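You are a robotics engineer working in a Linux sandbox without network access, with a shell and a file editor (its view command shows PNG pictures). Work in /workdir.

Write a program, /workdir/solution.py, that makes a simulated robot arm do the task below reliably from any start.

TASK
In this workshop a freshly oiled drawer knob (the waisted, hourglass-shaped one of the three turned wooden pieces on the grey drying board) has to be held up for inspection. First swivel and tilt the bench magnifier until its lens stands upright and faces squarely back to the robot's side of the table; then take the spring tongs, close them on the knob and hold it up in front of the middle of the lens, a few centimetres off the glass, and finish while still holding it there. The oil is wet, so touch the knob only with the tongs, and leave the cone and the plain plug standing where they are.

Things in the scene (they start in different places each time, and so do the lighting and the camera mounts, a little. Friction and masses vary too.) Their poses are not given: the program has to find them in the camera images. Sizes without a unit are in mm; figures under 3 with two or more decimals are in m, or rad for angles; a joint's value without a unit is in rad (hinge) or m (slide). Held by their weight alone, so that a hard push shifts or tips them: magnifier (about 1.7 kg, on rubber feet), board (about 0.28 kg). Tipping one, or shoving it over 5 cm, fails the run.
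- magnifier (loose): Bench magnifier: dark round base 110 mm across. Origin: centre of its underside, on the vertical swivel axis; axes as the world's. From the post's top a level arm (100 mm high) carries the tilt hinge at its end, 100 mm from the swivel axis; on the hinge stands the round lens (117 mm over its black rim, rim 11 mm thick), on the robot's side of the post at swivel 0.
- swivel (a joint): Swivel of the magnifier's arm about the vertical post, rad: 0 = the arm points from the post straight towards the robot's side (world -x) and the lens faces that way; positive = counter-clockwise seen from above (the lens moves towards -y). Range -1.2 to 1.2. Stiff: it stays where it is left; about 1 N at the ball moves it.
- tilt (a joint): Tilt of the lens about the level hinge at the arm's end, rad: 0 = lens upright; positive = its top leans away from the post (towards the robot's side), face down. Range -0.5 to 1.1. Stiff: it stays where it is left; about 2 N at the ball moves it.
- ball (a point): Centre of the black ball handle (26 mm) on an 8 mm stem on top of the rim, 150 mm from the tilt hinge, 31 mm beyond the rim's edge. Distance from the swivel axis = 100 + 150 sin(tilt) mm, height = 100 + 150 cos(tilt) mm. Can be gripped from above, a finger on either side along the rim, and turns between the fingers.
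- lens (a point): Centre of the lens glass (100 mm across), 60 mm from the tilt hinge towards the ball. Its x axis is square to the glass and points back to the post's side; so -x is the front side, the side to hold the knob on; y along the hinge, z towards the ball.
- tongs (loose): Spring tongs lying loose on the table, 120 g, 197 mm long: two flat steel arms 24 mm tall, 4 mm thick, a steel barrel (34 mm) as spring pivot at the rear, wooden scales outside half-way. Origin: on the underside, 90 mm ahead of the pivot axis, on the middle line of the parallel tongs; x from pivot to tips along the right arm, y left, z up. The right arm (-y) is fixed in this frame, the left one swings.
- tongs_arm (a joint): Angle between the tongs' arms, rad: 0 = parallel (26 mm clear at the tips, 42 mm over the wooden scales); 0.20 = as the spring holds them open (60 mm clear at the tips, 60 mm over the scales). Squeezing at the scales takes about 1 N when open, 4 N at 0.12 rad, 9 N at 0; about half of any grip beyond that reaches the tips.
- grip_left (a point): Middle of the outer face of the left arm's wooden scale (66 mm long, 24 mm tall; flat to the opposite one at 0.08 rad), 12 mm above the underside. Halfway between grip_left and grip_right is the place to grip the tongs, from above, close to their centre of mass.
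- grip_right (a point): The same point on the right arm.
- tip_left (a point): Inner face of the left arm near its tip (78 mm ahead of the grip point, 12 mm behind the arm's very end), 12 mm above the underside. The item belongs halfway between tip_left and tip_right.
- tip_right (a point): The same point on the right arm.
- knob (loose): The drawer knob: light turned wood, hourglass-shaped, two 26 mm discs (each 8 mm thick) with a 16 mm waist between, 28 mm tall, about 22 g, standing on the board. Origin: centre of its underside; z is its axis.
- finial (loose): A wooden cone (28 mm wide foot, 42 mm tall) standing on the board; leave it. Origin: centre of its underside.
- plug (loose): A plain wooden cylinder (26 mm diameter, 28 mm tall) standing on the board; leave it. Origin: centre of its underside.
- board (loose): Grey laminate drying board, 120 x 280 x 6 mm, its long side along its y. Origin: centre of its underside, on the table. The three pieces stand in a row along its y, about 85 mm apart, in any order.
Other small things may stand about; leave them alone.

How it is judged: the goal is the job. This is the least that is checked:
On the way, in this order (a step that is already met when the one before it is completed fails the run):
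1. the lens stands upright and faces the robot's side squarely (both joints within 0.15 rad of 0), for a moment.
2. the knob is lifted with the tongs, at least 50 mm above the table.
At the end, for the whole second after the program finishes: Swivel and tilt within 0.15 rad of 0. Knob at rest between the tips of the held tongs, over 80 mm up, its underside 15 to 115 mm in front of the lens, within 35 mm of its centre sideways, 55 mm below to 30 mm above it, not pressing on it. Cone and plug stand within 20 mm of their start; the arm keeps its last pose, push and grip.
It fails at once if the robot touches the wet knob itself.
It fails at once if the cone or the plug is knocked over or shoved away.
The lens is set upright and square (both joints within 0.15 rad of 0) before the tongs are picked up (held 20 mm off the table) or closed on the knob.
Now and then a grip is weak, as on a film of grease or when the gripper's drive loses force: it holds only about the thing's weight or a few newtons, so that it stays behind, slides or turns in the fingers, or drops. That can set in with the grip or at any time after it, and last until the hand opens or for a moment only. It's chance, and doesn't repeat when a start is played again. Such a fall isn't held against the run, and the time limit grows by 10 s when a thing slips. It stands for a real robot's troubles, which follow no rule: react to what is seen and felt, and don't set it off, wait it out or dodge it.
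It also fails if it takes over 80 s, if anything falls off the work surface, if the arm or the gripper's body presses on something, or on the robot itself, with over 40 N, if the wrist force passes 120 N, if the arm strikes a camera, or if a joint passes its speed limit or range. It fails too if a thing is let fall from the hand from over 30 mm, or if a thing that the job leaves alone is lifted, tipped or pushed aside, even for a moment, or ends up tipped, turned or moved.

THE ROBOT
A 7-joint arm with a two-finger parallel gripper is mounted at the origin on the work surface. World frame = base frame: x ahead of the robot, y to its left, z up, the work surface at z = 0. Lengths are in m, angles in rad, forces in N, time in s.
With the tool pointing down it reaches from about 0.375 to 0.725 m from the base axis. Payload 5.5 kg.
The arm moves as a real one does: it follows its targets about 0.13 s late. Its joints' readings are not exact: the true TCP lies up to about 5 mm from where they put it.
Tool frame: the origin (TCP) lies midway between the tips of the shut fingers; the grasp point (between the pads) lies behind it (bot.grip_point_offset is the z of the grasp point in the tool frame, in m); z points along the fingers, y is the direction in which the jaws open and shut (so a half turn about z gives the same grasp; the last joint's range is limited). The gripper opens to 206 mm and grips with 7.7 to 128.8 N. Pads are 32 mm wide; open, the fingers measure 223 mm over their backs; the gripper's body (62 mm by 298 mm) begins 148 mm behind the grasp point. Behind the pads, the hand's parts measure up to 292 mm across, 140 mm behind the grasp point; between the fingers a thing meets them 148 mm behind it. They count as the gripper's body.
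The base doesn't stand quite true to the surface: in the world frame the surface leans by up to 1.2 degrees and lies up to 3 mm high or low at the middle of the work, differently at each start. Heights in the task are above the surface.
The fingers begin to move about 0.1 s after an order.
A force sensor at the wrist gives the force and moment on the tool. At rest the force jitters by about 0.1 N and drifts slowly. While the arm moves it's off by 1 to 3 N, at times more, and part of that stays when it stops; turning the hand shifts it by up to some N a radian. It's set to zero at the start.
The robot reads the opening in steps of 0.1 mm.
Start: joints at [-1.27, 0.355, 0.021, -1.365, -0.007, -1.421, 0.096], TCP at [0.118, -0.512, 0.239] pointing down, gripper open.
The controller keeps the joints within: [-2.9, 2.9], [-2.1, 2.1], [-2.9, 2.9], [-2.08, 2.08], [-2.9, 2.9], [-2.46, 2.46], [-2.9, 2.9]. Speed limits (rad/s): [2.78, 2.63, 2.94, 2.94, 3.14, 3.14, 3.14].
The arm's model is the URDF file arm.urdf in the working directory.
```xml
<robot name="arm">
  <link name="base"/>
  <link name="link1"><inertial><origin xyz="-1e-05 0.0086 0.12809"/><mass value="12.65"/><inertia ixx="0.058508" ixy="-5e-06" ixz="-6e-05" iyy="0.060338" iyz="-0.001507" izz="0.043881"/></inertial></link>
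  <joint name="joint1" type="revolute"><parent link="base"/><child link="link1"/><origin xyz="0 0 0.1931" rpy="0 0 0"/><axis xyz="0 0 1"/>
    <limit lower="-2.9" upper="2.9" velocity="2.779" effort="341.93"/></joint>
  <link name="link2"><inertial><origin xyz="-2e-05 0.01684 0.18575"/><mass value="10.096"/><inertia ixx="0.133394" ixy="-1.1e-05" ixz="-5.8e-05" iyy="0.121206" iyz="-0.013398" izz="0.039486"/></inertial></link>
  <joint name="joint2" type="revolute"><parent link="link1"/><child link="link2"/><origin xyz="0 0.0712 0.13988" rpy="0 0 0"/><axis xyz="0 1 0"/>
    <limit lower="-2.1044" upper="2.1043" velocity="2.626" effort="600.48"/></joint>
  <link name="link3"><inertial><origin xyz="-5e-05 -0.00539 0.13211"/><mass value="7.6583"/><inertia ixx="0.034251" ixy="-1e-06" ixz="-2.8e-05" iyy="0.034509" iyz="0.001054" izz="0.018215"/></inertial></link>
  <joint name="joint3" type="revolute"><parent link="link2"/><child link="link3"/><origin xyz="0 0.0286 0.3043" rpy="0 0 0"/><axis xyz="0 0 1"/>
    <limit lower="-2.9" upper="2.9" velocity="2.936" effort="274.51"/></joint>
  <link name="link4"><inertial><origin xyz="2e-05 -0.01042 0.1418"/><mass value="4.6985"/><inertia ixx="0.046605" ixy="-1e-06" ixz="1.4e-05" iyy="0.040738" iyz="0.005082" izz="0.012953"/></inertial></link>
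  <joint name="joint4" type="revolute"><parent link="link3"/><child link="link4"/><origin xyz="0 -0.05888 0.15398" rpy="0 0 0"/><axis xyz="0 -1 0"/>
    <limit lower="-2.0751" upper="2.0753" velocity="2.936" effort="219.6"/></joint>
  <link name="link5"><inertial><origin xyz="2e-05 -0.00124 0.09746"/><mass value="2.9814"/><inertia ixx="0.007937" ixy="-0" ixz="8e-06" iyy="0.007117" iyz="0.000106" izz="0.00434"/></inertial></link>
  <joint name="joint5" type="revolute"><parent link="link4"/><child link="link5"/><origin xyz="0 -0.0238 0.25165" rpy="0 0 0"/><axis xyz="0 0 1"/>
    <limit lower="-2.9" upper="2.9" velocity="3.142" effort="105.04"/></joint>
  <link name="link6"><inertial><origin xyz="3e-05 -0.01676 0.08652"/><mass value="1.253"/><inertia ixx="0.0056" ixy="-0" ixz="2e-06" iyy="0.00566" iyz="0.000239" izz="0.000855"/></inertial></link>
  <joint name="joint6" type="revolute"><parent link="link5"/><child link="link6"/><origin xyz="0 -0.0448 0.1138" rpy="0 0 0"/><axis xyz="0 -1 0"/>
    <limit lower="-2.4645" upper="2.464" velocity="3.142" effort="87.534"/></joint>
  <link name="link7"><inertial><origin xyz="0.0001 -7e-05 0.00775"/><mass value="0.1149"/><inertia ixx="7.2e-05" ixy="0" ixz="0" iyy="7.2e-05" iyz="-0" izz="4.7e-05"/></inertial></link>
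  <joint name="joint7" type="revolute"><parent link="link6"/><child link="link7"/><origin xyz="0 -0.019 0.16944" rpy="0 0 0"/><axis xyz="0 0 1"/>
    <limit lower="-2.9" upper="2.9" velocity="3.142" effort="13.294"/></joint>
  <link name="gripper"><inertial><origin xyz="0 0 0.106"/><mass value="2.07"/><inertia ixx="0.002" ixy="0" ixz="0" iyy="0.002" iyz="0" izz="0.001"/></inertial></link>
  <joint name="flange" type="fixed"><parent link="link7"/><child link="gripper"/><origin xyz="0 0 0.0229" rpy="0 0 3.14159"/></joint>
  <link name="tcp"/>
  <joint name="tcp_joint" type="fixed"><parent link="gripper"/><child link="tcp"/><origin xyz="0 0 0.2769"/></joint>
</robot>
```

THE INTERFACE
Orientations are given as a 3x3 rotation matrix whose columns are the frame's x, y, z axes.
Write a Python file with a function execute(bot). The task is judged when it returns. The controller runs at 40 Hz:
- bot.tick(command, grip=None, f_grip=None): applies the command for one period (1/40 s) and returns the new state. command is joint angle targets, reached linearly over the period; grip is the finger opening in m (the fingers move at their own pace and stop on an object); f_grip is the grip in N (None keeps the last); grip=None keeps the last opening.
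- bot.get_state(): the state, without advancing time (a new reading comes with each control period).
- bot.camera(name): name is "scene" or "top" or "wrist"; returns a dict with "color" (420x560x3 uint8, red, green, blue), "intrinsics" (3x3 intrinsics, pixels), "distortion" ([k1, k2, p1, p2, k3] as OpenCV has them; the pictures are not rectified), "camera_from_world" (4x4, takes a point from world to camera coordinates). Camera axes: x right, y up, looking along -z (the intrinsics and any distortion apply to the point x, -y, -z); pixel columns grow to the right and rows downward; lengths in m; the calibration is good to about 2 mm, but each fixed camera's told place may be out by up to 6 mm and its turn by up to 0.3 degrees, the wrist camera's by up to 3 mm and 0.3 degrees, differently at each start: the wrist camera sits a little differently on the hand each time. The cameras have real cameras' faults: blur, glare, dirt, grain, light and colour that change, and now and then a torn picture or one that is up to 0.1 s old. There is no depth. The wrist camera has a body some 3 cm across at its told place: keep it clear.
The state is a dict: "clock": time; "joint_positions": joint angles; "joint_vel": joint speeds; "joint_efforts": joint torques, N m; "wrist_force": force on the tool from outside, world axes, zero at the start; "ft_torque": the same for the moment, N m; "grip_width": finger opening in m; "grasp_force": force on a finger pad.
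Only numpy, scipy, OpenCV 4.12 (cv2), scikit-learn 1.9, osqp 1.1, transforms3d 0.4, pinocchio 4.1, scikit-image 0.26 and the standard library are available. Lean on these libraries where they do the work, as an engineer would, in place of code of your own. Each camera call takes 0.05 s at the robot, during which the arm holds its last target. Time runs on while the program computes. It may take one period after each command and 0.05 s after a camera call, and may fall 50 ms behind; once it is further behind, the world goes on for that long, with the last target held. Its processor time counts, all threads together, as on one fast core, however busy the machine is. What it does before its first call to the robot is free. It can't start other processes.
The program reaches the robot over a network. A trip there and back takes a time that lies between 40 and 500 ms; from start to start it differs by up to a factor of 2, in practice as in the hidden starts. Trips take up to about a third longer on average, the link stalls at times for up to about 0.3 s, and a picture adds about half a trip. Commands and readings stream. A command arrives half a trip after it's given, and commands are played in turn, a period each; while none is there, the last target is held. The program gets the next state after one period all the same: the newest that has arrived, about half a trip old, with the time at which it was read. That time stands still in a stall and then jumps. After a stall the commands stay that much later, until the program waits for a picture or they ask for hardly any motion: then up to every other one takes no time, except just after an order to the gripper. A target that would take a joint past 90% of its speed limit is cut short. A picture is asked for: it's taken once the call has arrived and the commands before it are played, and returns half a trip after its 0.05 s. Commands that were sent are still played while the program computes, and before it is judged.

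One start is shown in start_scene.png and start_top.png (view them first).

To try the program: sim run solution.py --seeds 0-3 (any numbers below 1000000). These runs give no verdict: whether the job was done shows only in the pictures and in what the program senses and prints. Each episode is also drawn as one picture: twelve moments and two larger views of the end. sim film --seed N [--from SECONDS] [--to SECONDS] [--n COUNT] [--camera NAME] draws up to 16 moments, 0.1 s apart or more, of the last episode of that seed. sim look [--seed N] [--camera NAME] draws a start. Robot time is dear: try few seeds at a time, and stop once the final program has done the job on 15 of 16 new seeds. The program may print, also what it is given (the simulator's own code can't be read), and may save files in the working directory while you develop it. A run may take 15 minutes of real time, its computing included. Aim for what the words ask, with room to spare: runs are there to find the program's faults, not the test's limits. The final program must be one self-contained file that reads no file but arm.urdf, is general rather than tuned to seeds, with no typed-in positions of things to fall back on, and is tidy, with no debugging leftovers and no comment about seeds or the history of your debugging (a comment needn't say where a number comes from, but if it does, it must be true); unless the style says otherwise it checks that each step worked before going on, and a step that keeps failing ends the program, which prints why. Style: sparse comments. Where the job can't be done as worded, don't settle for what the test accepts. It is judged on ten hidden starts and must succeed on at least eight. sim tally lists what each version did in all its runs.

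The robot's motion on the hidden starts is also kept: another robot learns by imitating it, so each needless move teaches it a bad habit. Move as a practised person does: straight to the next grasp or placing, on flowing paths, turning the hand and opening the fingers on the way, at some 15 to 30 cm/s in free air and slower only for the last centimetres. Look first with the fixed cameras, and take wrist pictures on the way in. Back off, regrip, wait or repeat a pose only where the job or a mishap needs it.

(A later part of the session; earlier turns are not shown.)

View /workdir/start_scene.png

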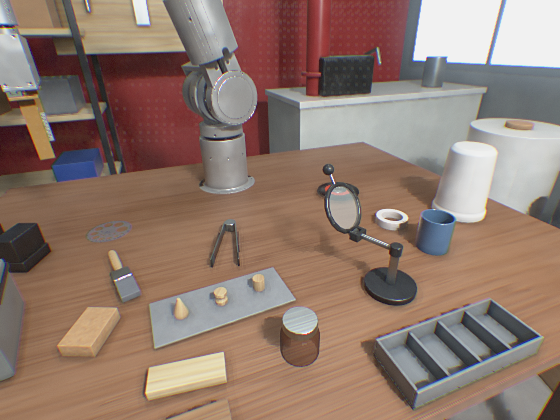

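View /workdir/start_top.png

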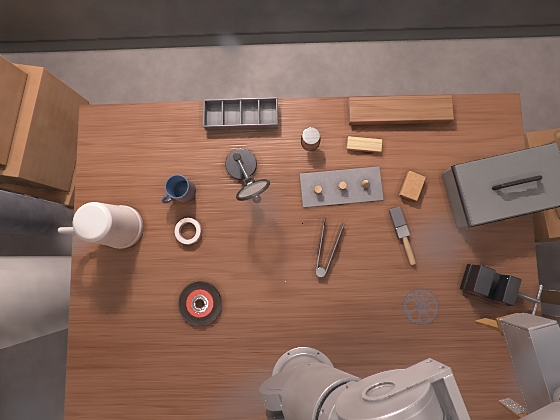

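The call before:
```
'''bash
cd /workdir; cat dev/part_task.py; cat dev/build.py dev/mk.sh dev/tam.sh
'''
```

```text


# ---------------------------------------------------------------- motion

PERIOD = 0.025
FREE_SPEED, CARRY_SPEED, NEAR_SPEED = 0.30, 0.24, 0.12
METRES_PER_RADIAN = 0.2
WRIST_TO_TIPS = 0.47
YIELD = ((-8, -3, 0, 6), (-0.007, -0.001, 0, 0.001))  # excess of force, N, and the upward speed it calls for


def curve(*controls):
    """A smooth path from the first control point to the last."""
    degree = min(3, len(controls) - 1)
    knots = np.r_[np.zeros(degree), np.linspace(0, 1, len(controls) - degree + 1), np.ones(degree)]
    return BSpline(knots, np.array(controls), degree)(np.linspace(0, 1, 200))


def shifted(place, ahead=0.0, up=0.0):
    return place + (ahead * np.cos(place[3]), ahead * np.sin(place[3]), up, 0)


def overreach(place):
    """How far a place lies outside (+) or inside (-) the ring that the upright hand reaches with ease."""
    heights, radius = (0, 0.1, 0.2, 0.32), np.hypot(*place[:2])
    inner, outer = (np.interp(place[2], heights, r) for r in ((0.419, 0.374, 0.29, 0.26), (0.785, 0.765, 0.725, 0.66)))
    return radius - np.clip(radius, inner, outer)


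class Arm:
    """Moves the downward-pointing hand along paths of (x, y, z, yaw) of the fingertips."""

    def __init__(self, bot):
        self.bot = bot
        self.model = pin.buildModelFromUrdf("arm.urdf")
        self.data = self.model.createData()
        self.tcp = self.model.getFrameId("tcp")
        self.state = bot.get_state()
        self.q = np.array(self.state["joint_positions"])
        T = self.hand()
        self.place = np.append(T[:3, 3], np.arctan2(T[1, 0], T[0, 0]))
        self.opening, self.force = self.state["grip_width"], None

    def hand(self):
        pin.framesForwardKinematics(self.model, self.data, np.asarray(self.state["joint_positions"]))
        return self.data.oMf[self.tcp].homogeneous.copy()

    def solve(self, place):
        """Joint angles for a place; beyond the upright hand's reach, the hand leans as little as it must."""
        goal, q = pose(*place[:3], roll=np.pi, yaw=place[3]), self.q.copy()
        lean = overreach(place) / WRIST_TO_TIPS * unit(np.cross(place[:3], EZ))
        goal[:3, :3] = pin.exp3(lean) @ goal[:3, :3]
        for _ in range(10):
            J = pin.computeFrameJacobian(self.model, self.data, q, self.tcp, pin.LOCAL_WORLD_ALIGNED)
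            T = pin.updateFramePlacement(self.model, self.data, self.tcp)
            error = np.r_[goal[:3, 3] - T.translation, pin.log3(goal[:3, :3] @ T.rotation.T)]
            if np.abs(error).max() < 1e-6:
                break
            q += np.linalg.solve(np.vstack([J, np.eye(7)[2]]), np.append(error, 0))
        if np.abs(error).max() > 1e-4 or np.any(np.abs(q) > self.model.upperPositionLimit - 0.02):
            raise Failure(f"the place {np.round(place, 3)} is out of reach")
        return q

    def tick(self):
        self.state = self.bot.tick(self.q, self.opening, self.force)

    def wait(self, seconds):
        for _ in range(round(seconds / PERIOD)):
            self.tick()

    def follow(self, path, speed=FREE_SPEED, soft=False, opening=None, stop=None, press=None):
        """Run along the path; brakes and returns False once stop() holds.

        soft slows the last centimetres; press is a downward force to keep up by yielding in height.
        """
        steps = np.linalg.norm(np.diff(path, axis=0) * (1, 1, 1, METRES_PER_RADIAN), axis=1)
        distance = np.append(0, np.cumsum(steps))
        length, along, v, acceleration = distance[-1], [0.0], 0.0, 2 * speed
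        while along[-1] < length:
            left = length - along[-1]
            limit = min(speed, 0.02 + 4 * left) if soft else speed
            v = min(limit, v + acceleration * PERIOD, np.sqrt(2 * acceleration * left))
            along.append(min(length, along[-1] + v * PERIOD))
        along = uniform_filter1d(np.pad(along, 4, "edge"), 9, mode="nearest")
        start, clock, rate, stopped, give = self.opening, 0.0, 1.0, False, 0.0
        while clock < len(along) - 1 and rate > 0:
            stopped = stopped or bool(stop and stop())
            rate -= stopped / 8
            clock += rate
            s = np.interp(clock, np.arange(len(along)), along)
            if press is not None:
                give += PERIOD * np.interp(self.state["wrist_force"][2] - press, *YIELD)
            self.place = shifted(np.array([np.interp(s, distance, column) for column in path.T]), up=give)
            self.q = self.solve(self.place)
            if opening is not None:
                self.opening = start + (opening - start) * min(1, 2 * clock / len(along))
            self.tick()
        return not stopped

    def move(self, *controls, **options):
        return self.follow(curve(self.place, *controls), **options)

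    def descend(self, place, height, opening):
        """Come down on a place from above; False if the fingers meet something first."""
        return self.move(shifted(place, up=height), place, speed=CARRY_SPEED, soft=True, opening=opening,
                         stop=self.bumped(12))

    def grip(self, opening, force, pace=0.15):
        """Bring the fingers to an opening, or to rest on something; returns the opening reached."""
        self.force = force
        start, widths = self.state["grip_width"], {}
        for step in np.linspace(start, opening, 2 + int(abs(opening - start) / pace / PERIOD))[1:]:
            self.opening = step
            self.tick()
        for _ in range(60):
            self.tick()
            width = widths[self.state["clock"]] = self.state["grip_width"]
            loaded = opening < start and abs(self.state["grasp_force"] - force) < 0.05 * force
            stuck = len(widths) >= 18 and np.ptp(list(widths.values())[-18:]) < 0.0003
            if abs(width - opening) < 0.0005 or loaded or stuck:
                break
        return width

    def bumped(self, limit):
        """A test for the wrist force having changed by more than the limit from what it is now."""
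        before = np.array(self.state["wrist_force"])
        return lambda: np.linalg.norm(self.state["wrist_force"] - before) > limit

    def look(self, *cameras):
        """Take pictures; the wrist camera goes last, so that the arm has come to rest by then."""
        if cameras == ("wrist",):
            self.wait(0.15)
        shots = [self.bot.camera(name) for name in cameras]
        self.state = self.bot.get_state()
        return [View(name, shot, self.hand(), self.state["grip_width"]) for name, shot in zip(cameras, shots)]


# ---------------------------------------------------------------- the job

TRIES = 4
LENS_TOLERANCE, SPRING_BACK = 0.08, 0.02
WIDE, LIGHT_HOLD, PINCH = 0.100, 0.0505, 0.036
FINGERTIP_HEIGHT = 0.007
TIPS_HEIGHT = BOARD_TOP + 0.002 + TONGS_HALF_HEIGHT
SLIP = 0.012
STAND_OFF = (-0.055, 0.025)
OFF_THE_GLASS = 0.048
NOMINAL_HOLD = pose(z=TONGS_HALF_HEIGHT - FINGERTIP_HEIGHT)

# Boxes (centre, half size) about the fingertips, x ahead and z up: the gripper's body, the fingers, the held tongs.
HAND_BOXES = np.array([[(0, 0, 0.27), (0.032, 0.15, 0.12)],
                       [(0, 0, 0.075), (0.02, 0.038, 0.075)],
                       [(-0.008, 0.022, 0.006), (0.099, 0.003, 0.012)],
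                       [(-0.008, -0.022, 0.006), (0.099, 0.003, 0.012)]])


def tongs_angle(width):
    """The angle between the arms when the pads are this far apart."""
    return np.interp(width, (0.031, 0.042, 0.0492, 0.061), (-0.15, 0, 0.08, 0.20))


def clearance(path, spheres, boxes=HAND_BOXES):
    """The least gap between the boxes, anywhere on the path, and spheres (x, y, z, radius)."""
    local = np.array([apply(np.linalg.inv(pose(*p[:3], yaw=p[3])), spheres[:, :3]) for p in path])
    beyond = np.maximum(np.abs(local[:, None] - boxes[:, None, 0]) - boxes[:, None, 1], 0)
    return (np.linalg.norm(beyond, axis=3) - spheres[:, 3]).min()


class Job:
    def __init__(self, bot):
        self.arm = Arm(bot)
        self.pad_depth = -bot.grip_point_offset
        self.scene = self.knob_home = self.tongs_home = self.clutter = None
        self.hold = NOMINAL_HOLD
        self.knob_disturbed = False

    def run(self):
        self.survey()
        view = self.set_lens()
        for attempt in range(TRIES):
            try:
                self.take_tongs(view)
                self.take_knob()
                self.present()
                return self.report()
            except Mishap as mishap:
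                print("Mishap:", mishap)
                if attempt == TRIES - 1:
                    raise Failure(f"{mishap}, after {TRIES} tries") from None
                self.recover()
                view = None

    def report(self):
        arm, scene = self.arm, self.scene
        tips = apply(pose(*arm.place[:3], yaw=arm.place[3]) @ self.hold, TIP_AHEAD * EX)
        x, y, z = 1000 * (apply(np.linalg.inv(scene.to_arm @ lens_frame(*scene["magnifier"])), tips) - LENS_REACH * EZ)
        swivel, tilt = scene["magnifier"][2:]
        print(f"Done: swivel {swivel:+.2f}, tilt {tilt:+.2f}; knob held {-x:.0f} mm in front of the lens, "
              f"{y:+.0f} mm to the side, {z:+.0f} mm above its centre")

    # ---- frames and routes

    def at(self, point, yaw):
        """The arm's place for a point and heading given on the table."""
        T = self.scene.to_arm @ pose(*point, yaw=yaw)
        return np.append(T[:3, 3], yaw + wrap(np.arctan2(T[1, 0], T[0, 0]) - yaw))

    def ball_place(self, swivel, tilt):
        ball = apply(lens_frame(*self.scene["magnifier"][:2], swivel, tilt), BALL_REACH * EZ)
        return self.at(ball - self.pad_depth * EZ, swivel)

    def tongs_place(self):
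        x, y, z, _, _, yaw, _ = self.scene["tongs"]
        return self.at((x, y, max(z - TONGS_HALF_HEIGHT, 0) + FINGERTIP_HEIGHT), wrap(yaw))

    def tips_place(self, point, yaw):
        """The arm's place that brings the middle of the held tongs' tips to a point, heading along yaw."""
        goal = self.at(point, yaw - np.arctan2(self.hold[1, 0], self.hold[0, 0]))
        return goal - np.append(apply(pose(yaw=goal[3]) @ self.hold, TIP_AHEAD * EX), 0)

    def obstacles(self, with_knob):
        scene = self.scene
        post, lens = np.append(scene["magnifier"][:2], 0), lens_frame(*scene["magnifier"])
        groups = [(apply(lens, 0.0535 * circle(16, EY, EZ)[0] + LENS_REACH * EZ), 0.008),
                  (apply(lens, [LENS_REACH * EZ, BALL_REACH * EZ]), 0.013),
                  (np.linspace(lens[:3, 3], post + HINGE * EZ, 5), 0.016),
                  (np.linspace(post, post + HINGE * EZ, 5), 0.014),
                  (post + 0.043 * circle(16)[0] + 0.006 * EZ, 0.012),
                  ([scene["plug"], scene["cone"], scene["cone"] + 0.014 * EZ], 0.016)]
        if with_knob:
            groups.append(([scene["knob"][:3]], KNOB_RADIUS))
        if self.knob_disturbed:
            groups.append((np.c_[self.clutter, np.full(len(self.clutter), 0.015)], 0.006))
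        return np.vstack([np.c_[apply(scene.to_arm, points), np.full(len(points), r)] for points, r in groups])

    def clearest(self, routes, with_knob=True):
        """The first of the routes that has room to spare, or else the roomiest."""
        spheres = self.obstacles(with_knob)
        paths = [curve(self.arm.place, *route) for route in routes]
        gaps = np.array([min(clearance(path[5::8], spheres), 0.015) for path in paths])
        print('gaps', gaps)
        return paths[np.argmax(gaps > gaps.max() - 0.002)]

    # ---- looking

    def refine(self, views, things, reach=12):
        if views[-1].name == "wrist":
            self.scene.loosen("wrist", [0.001] * 3 + [0.002] * 3)
        match = self.scene.fit(views, things, reach)
        log(self, 'refine', match, views)
        return match

    def survey(self):
        for _ in range(TRIES):
            scene = self.scene = Scene()
            views = self.arm.look("top", "scene")
            search_magnifier(scene, views)
            search_board(scene, views)
            search_tongs(scene, views)
            match = scene.fit(views, ["magnifier", "board", "tongs"], 4)
            told_apart = search_pieces(scene, *views)
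            log(self, 'survey', match, views)
            if told_apart and min(match.values()) > 0.6:
                scene.to_arm = scene.table_frame(scene["table"])
                self.knob_home, self.tongs_home = scene["knob"], scene["tongs"]
                self.clutter = search_clutter(scene, views)
                return
        raise Failure(f"the {min(match, key=match.get) if told_apart else 'knob'} cannot be made out")

    def lens_is_set(self, side):
        scene = self.scene
        x, y = scene["magnifier"][:2]
        scene.place("magnifier", (x, y, *search_lens(scene, [side], x, y)[1]), (0.002, 0.002, 0.1, 0.1))
        match = self.refine([side], ["magnifier", "board"], 4)
        return match["magnifier"] > GOOD_MATCH and np.abs(scene["magnifier"][2:]).max() < LENS_TOLERANCE

    def accept_knob(self, knob):
        if knob is not None:
            self.scene.place("knob", knob, (0.002, 0.002, 0, 0, 0, 0))
        return knob is not None

    def see_knob(self, view):
        self.refine([view], ["board"])
        return self.accept_knob(match_knob(self.scene, view, self.scene["knob"][:2], may_lie=self.knob_disturbed))

    def see_tongs(self, view):
        self.scene.loosen("tongs", (0.004, 0.004, 0, 0, 0, 0.04, 0))
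        return self.refine([view], ["tongs", "board"])["tongs"] > GOOD_MATCH

    def see_hold(self, views):
        """Measure how the tongs sit in the hand; returns how far their tips have shifted since last known."""
        scene = self.scene
        hand = np.linalg.inv(scene.to_arm) @ views[-1].hand @ pose(roll=np.pi)
        angle = tongs_angle(self.arm.state["grip_width"])
        options = []
        for pitch in (0, 0.25, -0.25, 0.5, -0.5):
            trial, T = scene.fork(), hand @ self.hold @ pose(pitch=pitch)
            trial.place("tongs", (*T[:3, 3], *pin.rpy.matrixToRpy(T[:3, :3].copy()), angle),
                        (0.003, 0.002, 0.002, 0.01, 0.08, 0.03, 0.01))
            match = trial.fit(views, ["tongs"], 5)["tongs"]
            hold = np.linalg.inv(views[-1].hand @ pose(roll=np.pi)) @ trial.to_arm @ pose(*trial["tongs"][:6])
            drift = apply(hold, TIP_AHEAD * EX) - apply(self.hold, TIP_AHEAD * EX)
            log(self, 'held %s %s' % (pitch, drift), {'tongs': match}, views, trial)
            options.append((match - 0.08 * (pitch != 0), hold, np.linalg.norm(drift)))
            if options[0][0] > 0.65 and options[0][2] < 0.008:
                break
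        match, self.hold, drift = max(options, key=lambda o: o[0])
        if match < GOOD_MATCH or not self.holds_tongs():
            raise Mishap("the tongs are not seen in the hand as they should be")
        return drift

    def holds_ball(self):
        return 0.02 < self.arm.state["grip_width"] < 0.03

    def holds_tongs(self):
        return self.arm.state["grasp_force"] > 0.5 and self.arm.state["grip_width"] > PINCH - 0.002

    def holds_knob(self):
        """Only the knob between the tips can stop the pinching fingers at this width."""
        return self.arm.opening == PINCH and self.holds_tongs() and 0.0395 < self.arm.state["grip_width"] < 0.0465

    def grip_changed(self):
        """A test for the fingers having closed, given way or lost their load for several readings in a row."""
        width, readings = self.arm.state["grip_width"], {}

        def test():
            state = self.arm.state
            readings[state["clock"]] = abs(state["grip_width"] - width) > 0.002 or not self.holds_tongs()
            return sum(list(readings.values())[-3:]) == 3
        return test

    # ---- the steps

    def set_lens(self):
        """Turn the lens by its ball; returns a wrist view of the tongs if the hand has already moved over them."""
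        arm, scene = self.arm, self.scene
        for _ in range(TRIES):
            hover = shifted(self.ball_place(*scene["magnifier"][2:]), up=0.05)
            middle = (arm.place + hover) / 2
            middle[2] = hover[2] + 0.02
            arm.move(middle, hover, opening=0.07)
            scene.loosen("magnifier", (0.0005, 0.0005, 0.005, 0.005))
            match = self.refine(arm.look("wrist"), ["magnifier", "board"])
            turned = match["magnifier"] > GOOD_MATCH and self.turn_ball()
            view = None
            if turned:
                hover = shifted(self.tongs_place(), up=0.085)
                arm.move(shifted(arm.place, ahead=-0.08, up=0.02), shifted(hover, up=0.07), hover, opening=WIDE)
                side, view = arm.look("scene", "wrist")
            else:
                arm.move(shifted(arm.place, up=max(hover[2] - arm.place[2], 0.03)), opening=0.07)
                side, = arm.look("scene")
            if self.lens_is_set(side):
                return view
        raise Failure("the lens cannot be set upright and square")

    def turn_ball(self):
        arm, angles = self.arm, self.scene["magnifier"][2:]
        grasp = self.ball_place(*angles)
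        if not arm.descend(grasp, 0.025, opening=0.05):
            return False
        unloaded = arm.state["wrist_force"][2]
        arm.grip(0.015, 9)
        turned = self.holds_ball()
        if turned:
            # A pull on the ball while swivelling would let the base walk and turn unseen,
            # so the tilt leads the swivel and the hand presses lightly down throughout.
            end = -SPRING_BACK * np.sign(angles)
            arc = np.array([self.ball_place(*a) for a in curve(angles, (angles[0], end[1]), end)])
            turned = arm.follow(arc, NEAR_SPEED, soft=True, press=unloaded + 5, stop=lambda: not self.holds_ball())
        arm.opening = 0.06
        arm.wait(0.2)
        return turned

    def take_tongs(self, view):
        arm, scene = self.arm, self.scene
        if view is None:
            hover = shifted(self.tongs_place(), up=0.085)
            arm.move(shifted(arm.place, ahead=-0.06 * (arm.place[2] > 0.24), up=0.02), hover, opening=WIDE)
            view, = arm.look("wrist")
        if not (self.see_tongs(view) or self.see_tongs(*arm.look("wrist"))):
            raise Mishap("the tongs are not where they were seen")
        grasp = self.tongs_place()
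        fingers = np.array([[(0, side * 0.04, 0.075), (0.018, 0.012, 0.075)] for side in (-1, 1)])
        knob = np.append(apply(scene.to_arm, scene["knob"][:3]), 0.018)
        if clearance([grasp], knob[None], fingers) < 0:
            raise Failure("the wet knob lies where the fingers must go to take the tongs")
        if not arm.descend(grasp, 0.04, opening=0.08):
            raise Mishap("the fingers met something on the way down to the tongs")
        self.hold = NOMINAL_HOLD
        for _ in range(2):
            if arm.grip(LIGHT_HOLD, 30, pace=0.08) < LIGHT_HOLD + 0.002 and self.holds_tongs():
                return
            arm.grip(0.08, 30)
        raise Mishap("the fingers did not get a firm hold of the tongs")

    def choose_heading(self, preferred):
        """The heading for the tongs at the knob that leaves enough room and lies nearest the preferred one."""
        knob, spheres = self.scene["knob"], self.obstacles(with_knob=False)
        lying = abs(knob[4]) > 1
        yaws = wrap(knob[5] + np.arange(4) * np.pi / 2) if lying else np.arange(-1.6, 1.61, 0.1)

        def merit(yaw):
            around = self.tips_place((*knob[:2], TIPS_HEIGHT), yaw)
            places = [around, shifted(around, *STAND_OFF)]
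            gap = clearance(places, spheres)
            return min(gap, 0.03) - max(abs(overreach(p)) for p in places) - 0.01 * abs(yaw - preferred), gap

        yaw = max(yaws, key=merit)
        print('heading', yaw, merit(yaw))
        if merit(yaw)[1] < 0:
            raise Failure("the knob lies where the tongs cannot get at it")
        return yaw

    def take_knob(self):
        arm, scene = self.arm, self.scene
        yaw = self.choose_heading(arm.place[3] / 2)
        ready = shifted(self.tips_place((*scene["knob"][:2], TIPS_HEIGHT), yaw), *STAND_OFF)
        routes = [(shifted(arm.place, up=0.045 + up), shifted(ready, ahead=-back, up=0.01 + up), ready)
                  for up, back in ((0, 0.025), (0.04, 0.025), (0.04, 0.1), (0.1, 0.025))]
        if not arm.follow(self.clearest(routes), stop=self.grip_changed()):
            raise Mishap("the tongs slipped on the way to the knob")

        views = arm.look("scene", "wrist")
        if not self.see_knob(views[1]):
            views = arm.look("scene", "wrist")
            if not self.see_knob(views[1]):
                self.knob_disturbed = True
                raise Mishap("the knob is not where it was seen")
        if self.see_hold(views) > SLIP or abs(self.hold[2, 0]) > 0.1:
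            raise Mishap("the tongs have shifted in the fingers")

        if self.knob_disturbed:
            yaw = self.choose_heading(yaw)
        room_for_barrel = np.clip(0.12 * self.hold[2, 0], 0, 0.005)
        around = self.tips_place((*scene["knob"][:2], TIPS_HEIGHT + room_for_barrel), yaw)
        bumped, changed = arm.bumped(6), self.grip_changed()
        self.knob_disturbed = True
        if not arm.move(shifted(around, ahead=-0.03, up=0.004), around, speed=NEAR_SPEED, soft=True,
                        stop=lambda: bumped() or changed()):
            raise Mishap("the tongs slipped or met something beside the knob")
        arm.grip(PINCH, 30, pace=0.04)
        if not self.holds_knob() or arm.state["grasp_force"] < 15:
            raise Mishap("the tongs did not close firmly on the knob")

    def present(self):
        arm, scene = self.arm, self.scene
        aim = apply(lens_frame(*scene["magnifier"]), (-OFF_THE_GLASS, 0, LENS_REACH))
        goal = self.tips_place(aim, scene["magnifier"][2])
        turn = shifted(goal, ahead=-0.03)
        turn[1] = arm.place[1] + 0.3 * (goal[1] - arm.place[1])
        routes = [(shifted(arm.place, ahead=-back, up=up), shifted(turn, ahead=-back / 2), goal)
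                  for up, back in ((0.08, 0), (0.13, 0), (0.06, 0.06), (0.03, 0.14))]
        changed = self.grip_changed()
        path = self.clearest(routes, with_knob=False)
        if not arm.follow(path, CARRY_SPEED, stop=changed):
            raise Mishap("the grip gave way while the knob was carried")
        for _ in range(2):
            drift = self.see_hold(arm.look("scene", "wrist"))
            if not self.holds_knob() or arm.state["grasp_force"] < 15:
                raise Mishap("the grip gave way in front of the lens")
            if drift < SLIP:
                return
            arm.move(self.tips_place(aim, scene["magnifier"][2]), speed=NEAR_SPEED)
        raise Mishap("the tongs keep sliding in the fingers")

    def recover(self):
        """Put down whatever is still held, then find the tongs and the knob again."""
        arm, scene = self.arm, self.scene
        arm.wait(0.3)
        if self.holds_knob():
            self.return_knob()
        if self.holds_tongs():
            arm.grip(LIGHT_HOLD, 30)
            self.lay_tongs_down()
        tongs_found, knob_found = False, not self.knob_disturbed
        x, y = self.tongs_home[0], arm.place[1]
        between = (scene["magnifier"][1] + self.knob_home[1]) / 2
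        for ahead, side, height in ((0.04, y, 0.23), (0.1, between, 0.32), (-0.04, between, 0.32), (0.16, y, 0.32)):
            views = self.look_from(np.array([x + ahead, side, height, 0]), WIDE)
            if not tongs_found:
                search_tongs(scene, views)
                scene.loosen("tongs", (0, 0, 0.002, 0, 0.03, 0, 0))
                tongs_found = self.refine(views, ["tongs"], 6)["tongs"] > GOOD_MATCH
            knob_found = knob_found or self.accept_knob(search_knob(scene, views[1], self.clutter))
            if tongs_found and knob_found:
                return
        raise Failure(f"the {'knob' if tongs_found else 'tongs'} cannot be found again")

    def look_from(self, vantage, opening=None):
        arm = self.arm
        routes = [(shifted(arm.place, -back, up), vantage) for up, back in ((0.06, 0), (0.14, 0), (0.03, 0.08))]
        arm.follow(self.clearest(routes, with_knob=False), opening=opening)
        views = arm.look("scene", "wrist")
        self.refine(views, ["board"])
        return views

    def return_knob(self):
        arm = self.arm
        down = self.tips_place((*self.knob_home[:2], TIPS_HEIGHT), 0.2)
        routes = [(shifted(arm.place, ahead=-back), shifted(down, ahead=-back, up=0.12), shifted(down, up=0.05), down)
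                  for back in (0, 0.05)]
        bumped, changed = arm.bumped(8), self.grip_changed()
        arm.follow(self.clearest(routes, with_knob=False), CARRY_SPEED, soft=True, stop=lambda: bumped() or changed())

    def lay_tongs_down(self):
        arm = self.arm
        x, y = self.tongs_home[:2]
        if self.knob_disturbed:
            view = self.look_from(self.at((x - 0.03, y, 0.15), 0))[1]
            self.accept_knob(search_knob(self.scene, view, self.clutter))
        spheres = self.obstacles(with_knob=True)
        spots = [self.at((x, y + d, FINGERTIP_HEIGHT + 0.001), 0) for d in (0, 0.05, -0.05, 0.1, -0.1)]
        spot = max(spots, key=lambda s: min(clearance([s], spheres), 0.035))
        routes = [(shifted(arm.place, ahead=-0.03, up=up), shifted(spot, up=0.05 + up), spot) for up in (0, 0.06)]
        arm.follow(self.clearest(routes), CARRY_SPEED, soft=True, stop=arm.bumped(25))
        arm.grip(0.08, 30, pace=0.08)


def execute(bot):
    try:
        Job(bot).run()
    except Failure as reason:
        print("Stopped:", reason)
import re
s=open('dev/part_vision.py').read()+open('dev/part_task.py').read()
s=''.join(l for l in s.splitlines(True) if not re.match(r"\s*(log\(|print\('|self\.edges = )",l))
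s=s.replace('''        match = self.scene.fit(views, things, reach)
        return match
''','''        return self.scene.fit(views, things, reach)
''')
open('solution.py','w').write(s)
cat dev/part_vision.py dev/part_task.py dev/part_log.py $1 > dev/t.py
(cat dev/tamper.py; echo "MODE = $1") > dev/tam_$2.py
cat dev/part_vision.py dev/part_task.py dev/part_log.py dev/tam_$2.py > dev/t_$2.py
sim run dev/t_$2.py --seeds $2-$2 | cut -c1-260 | grep -v -e cues -e survey
```

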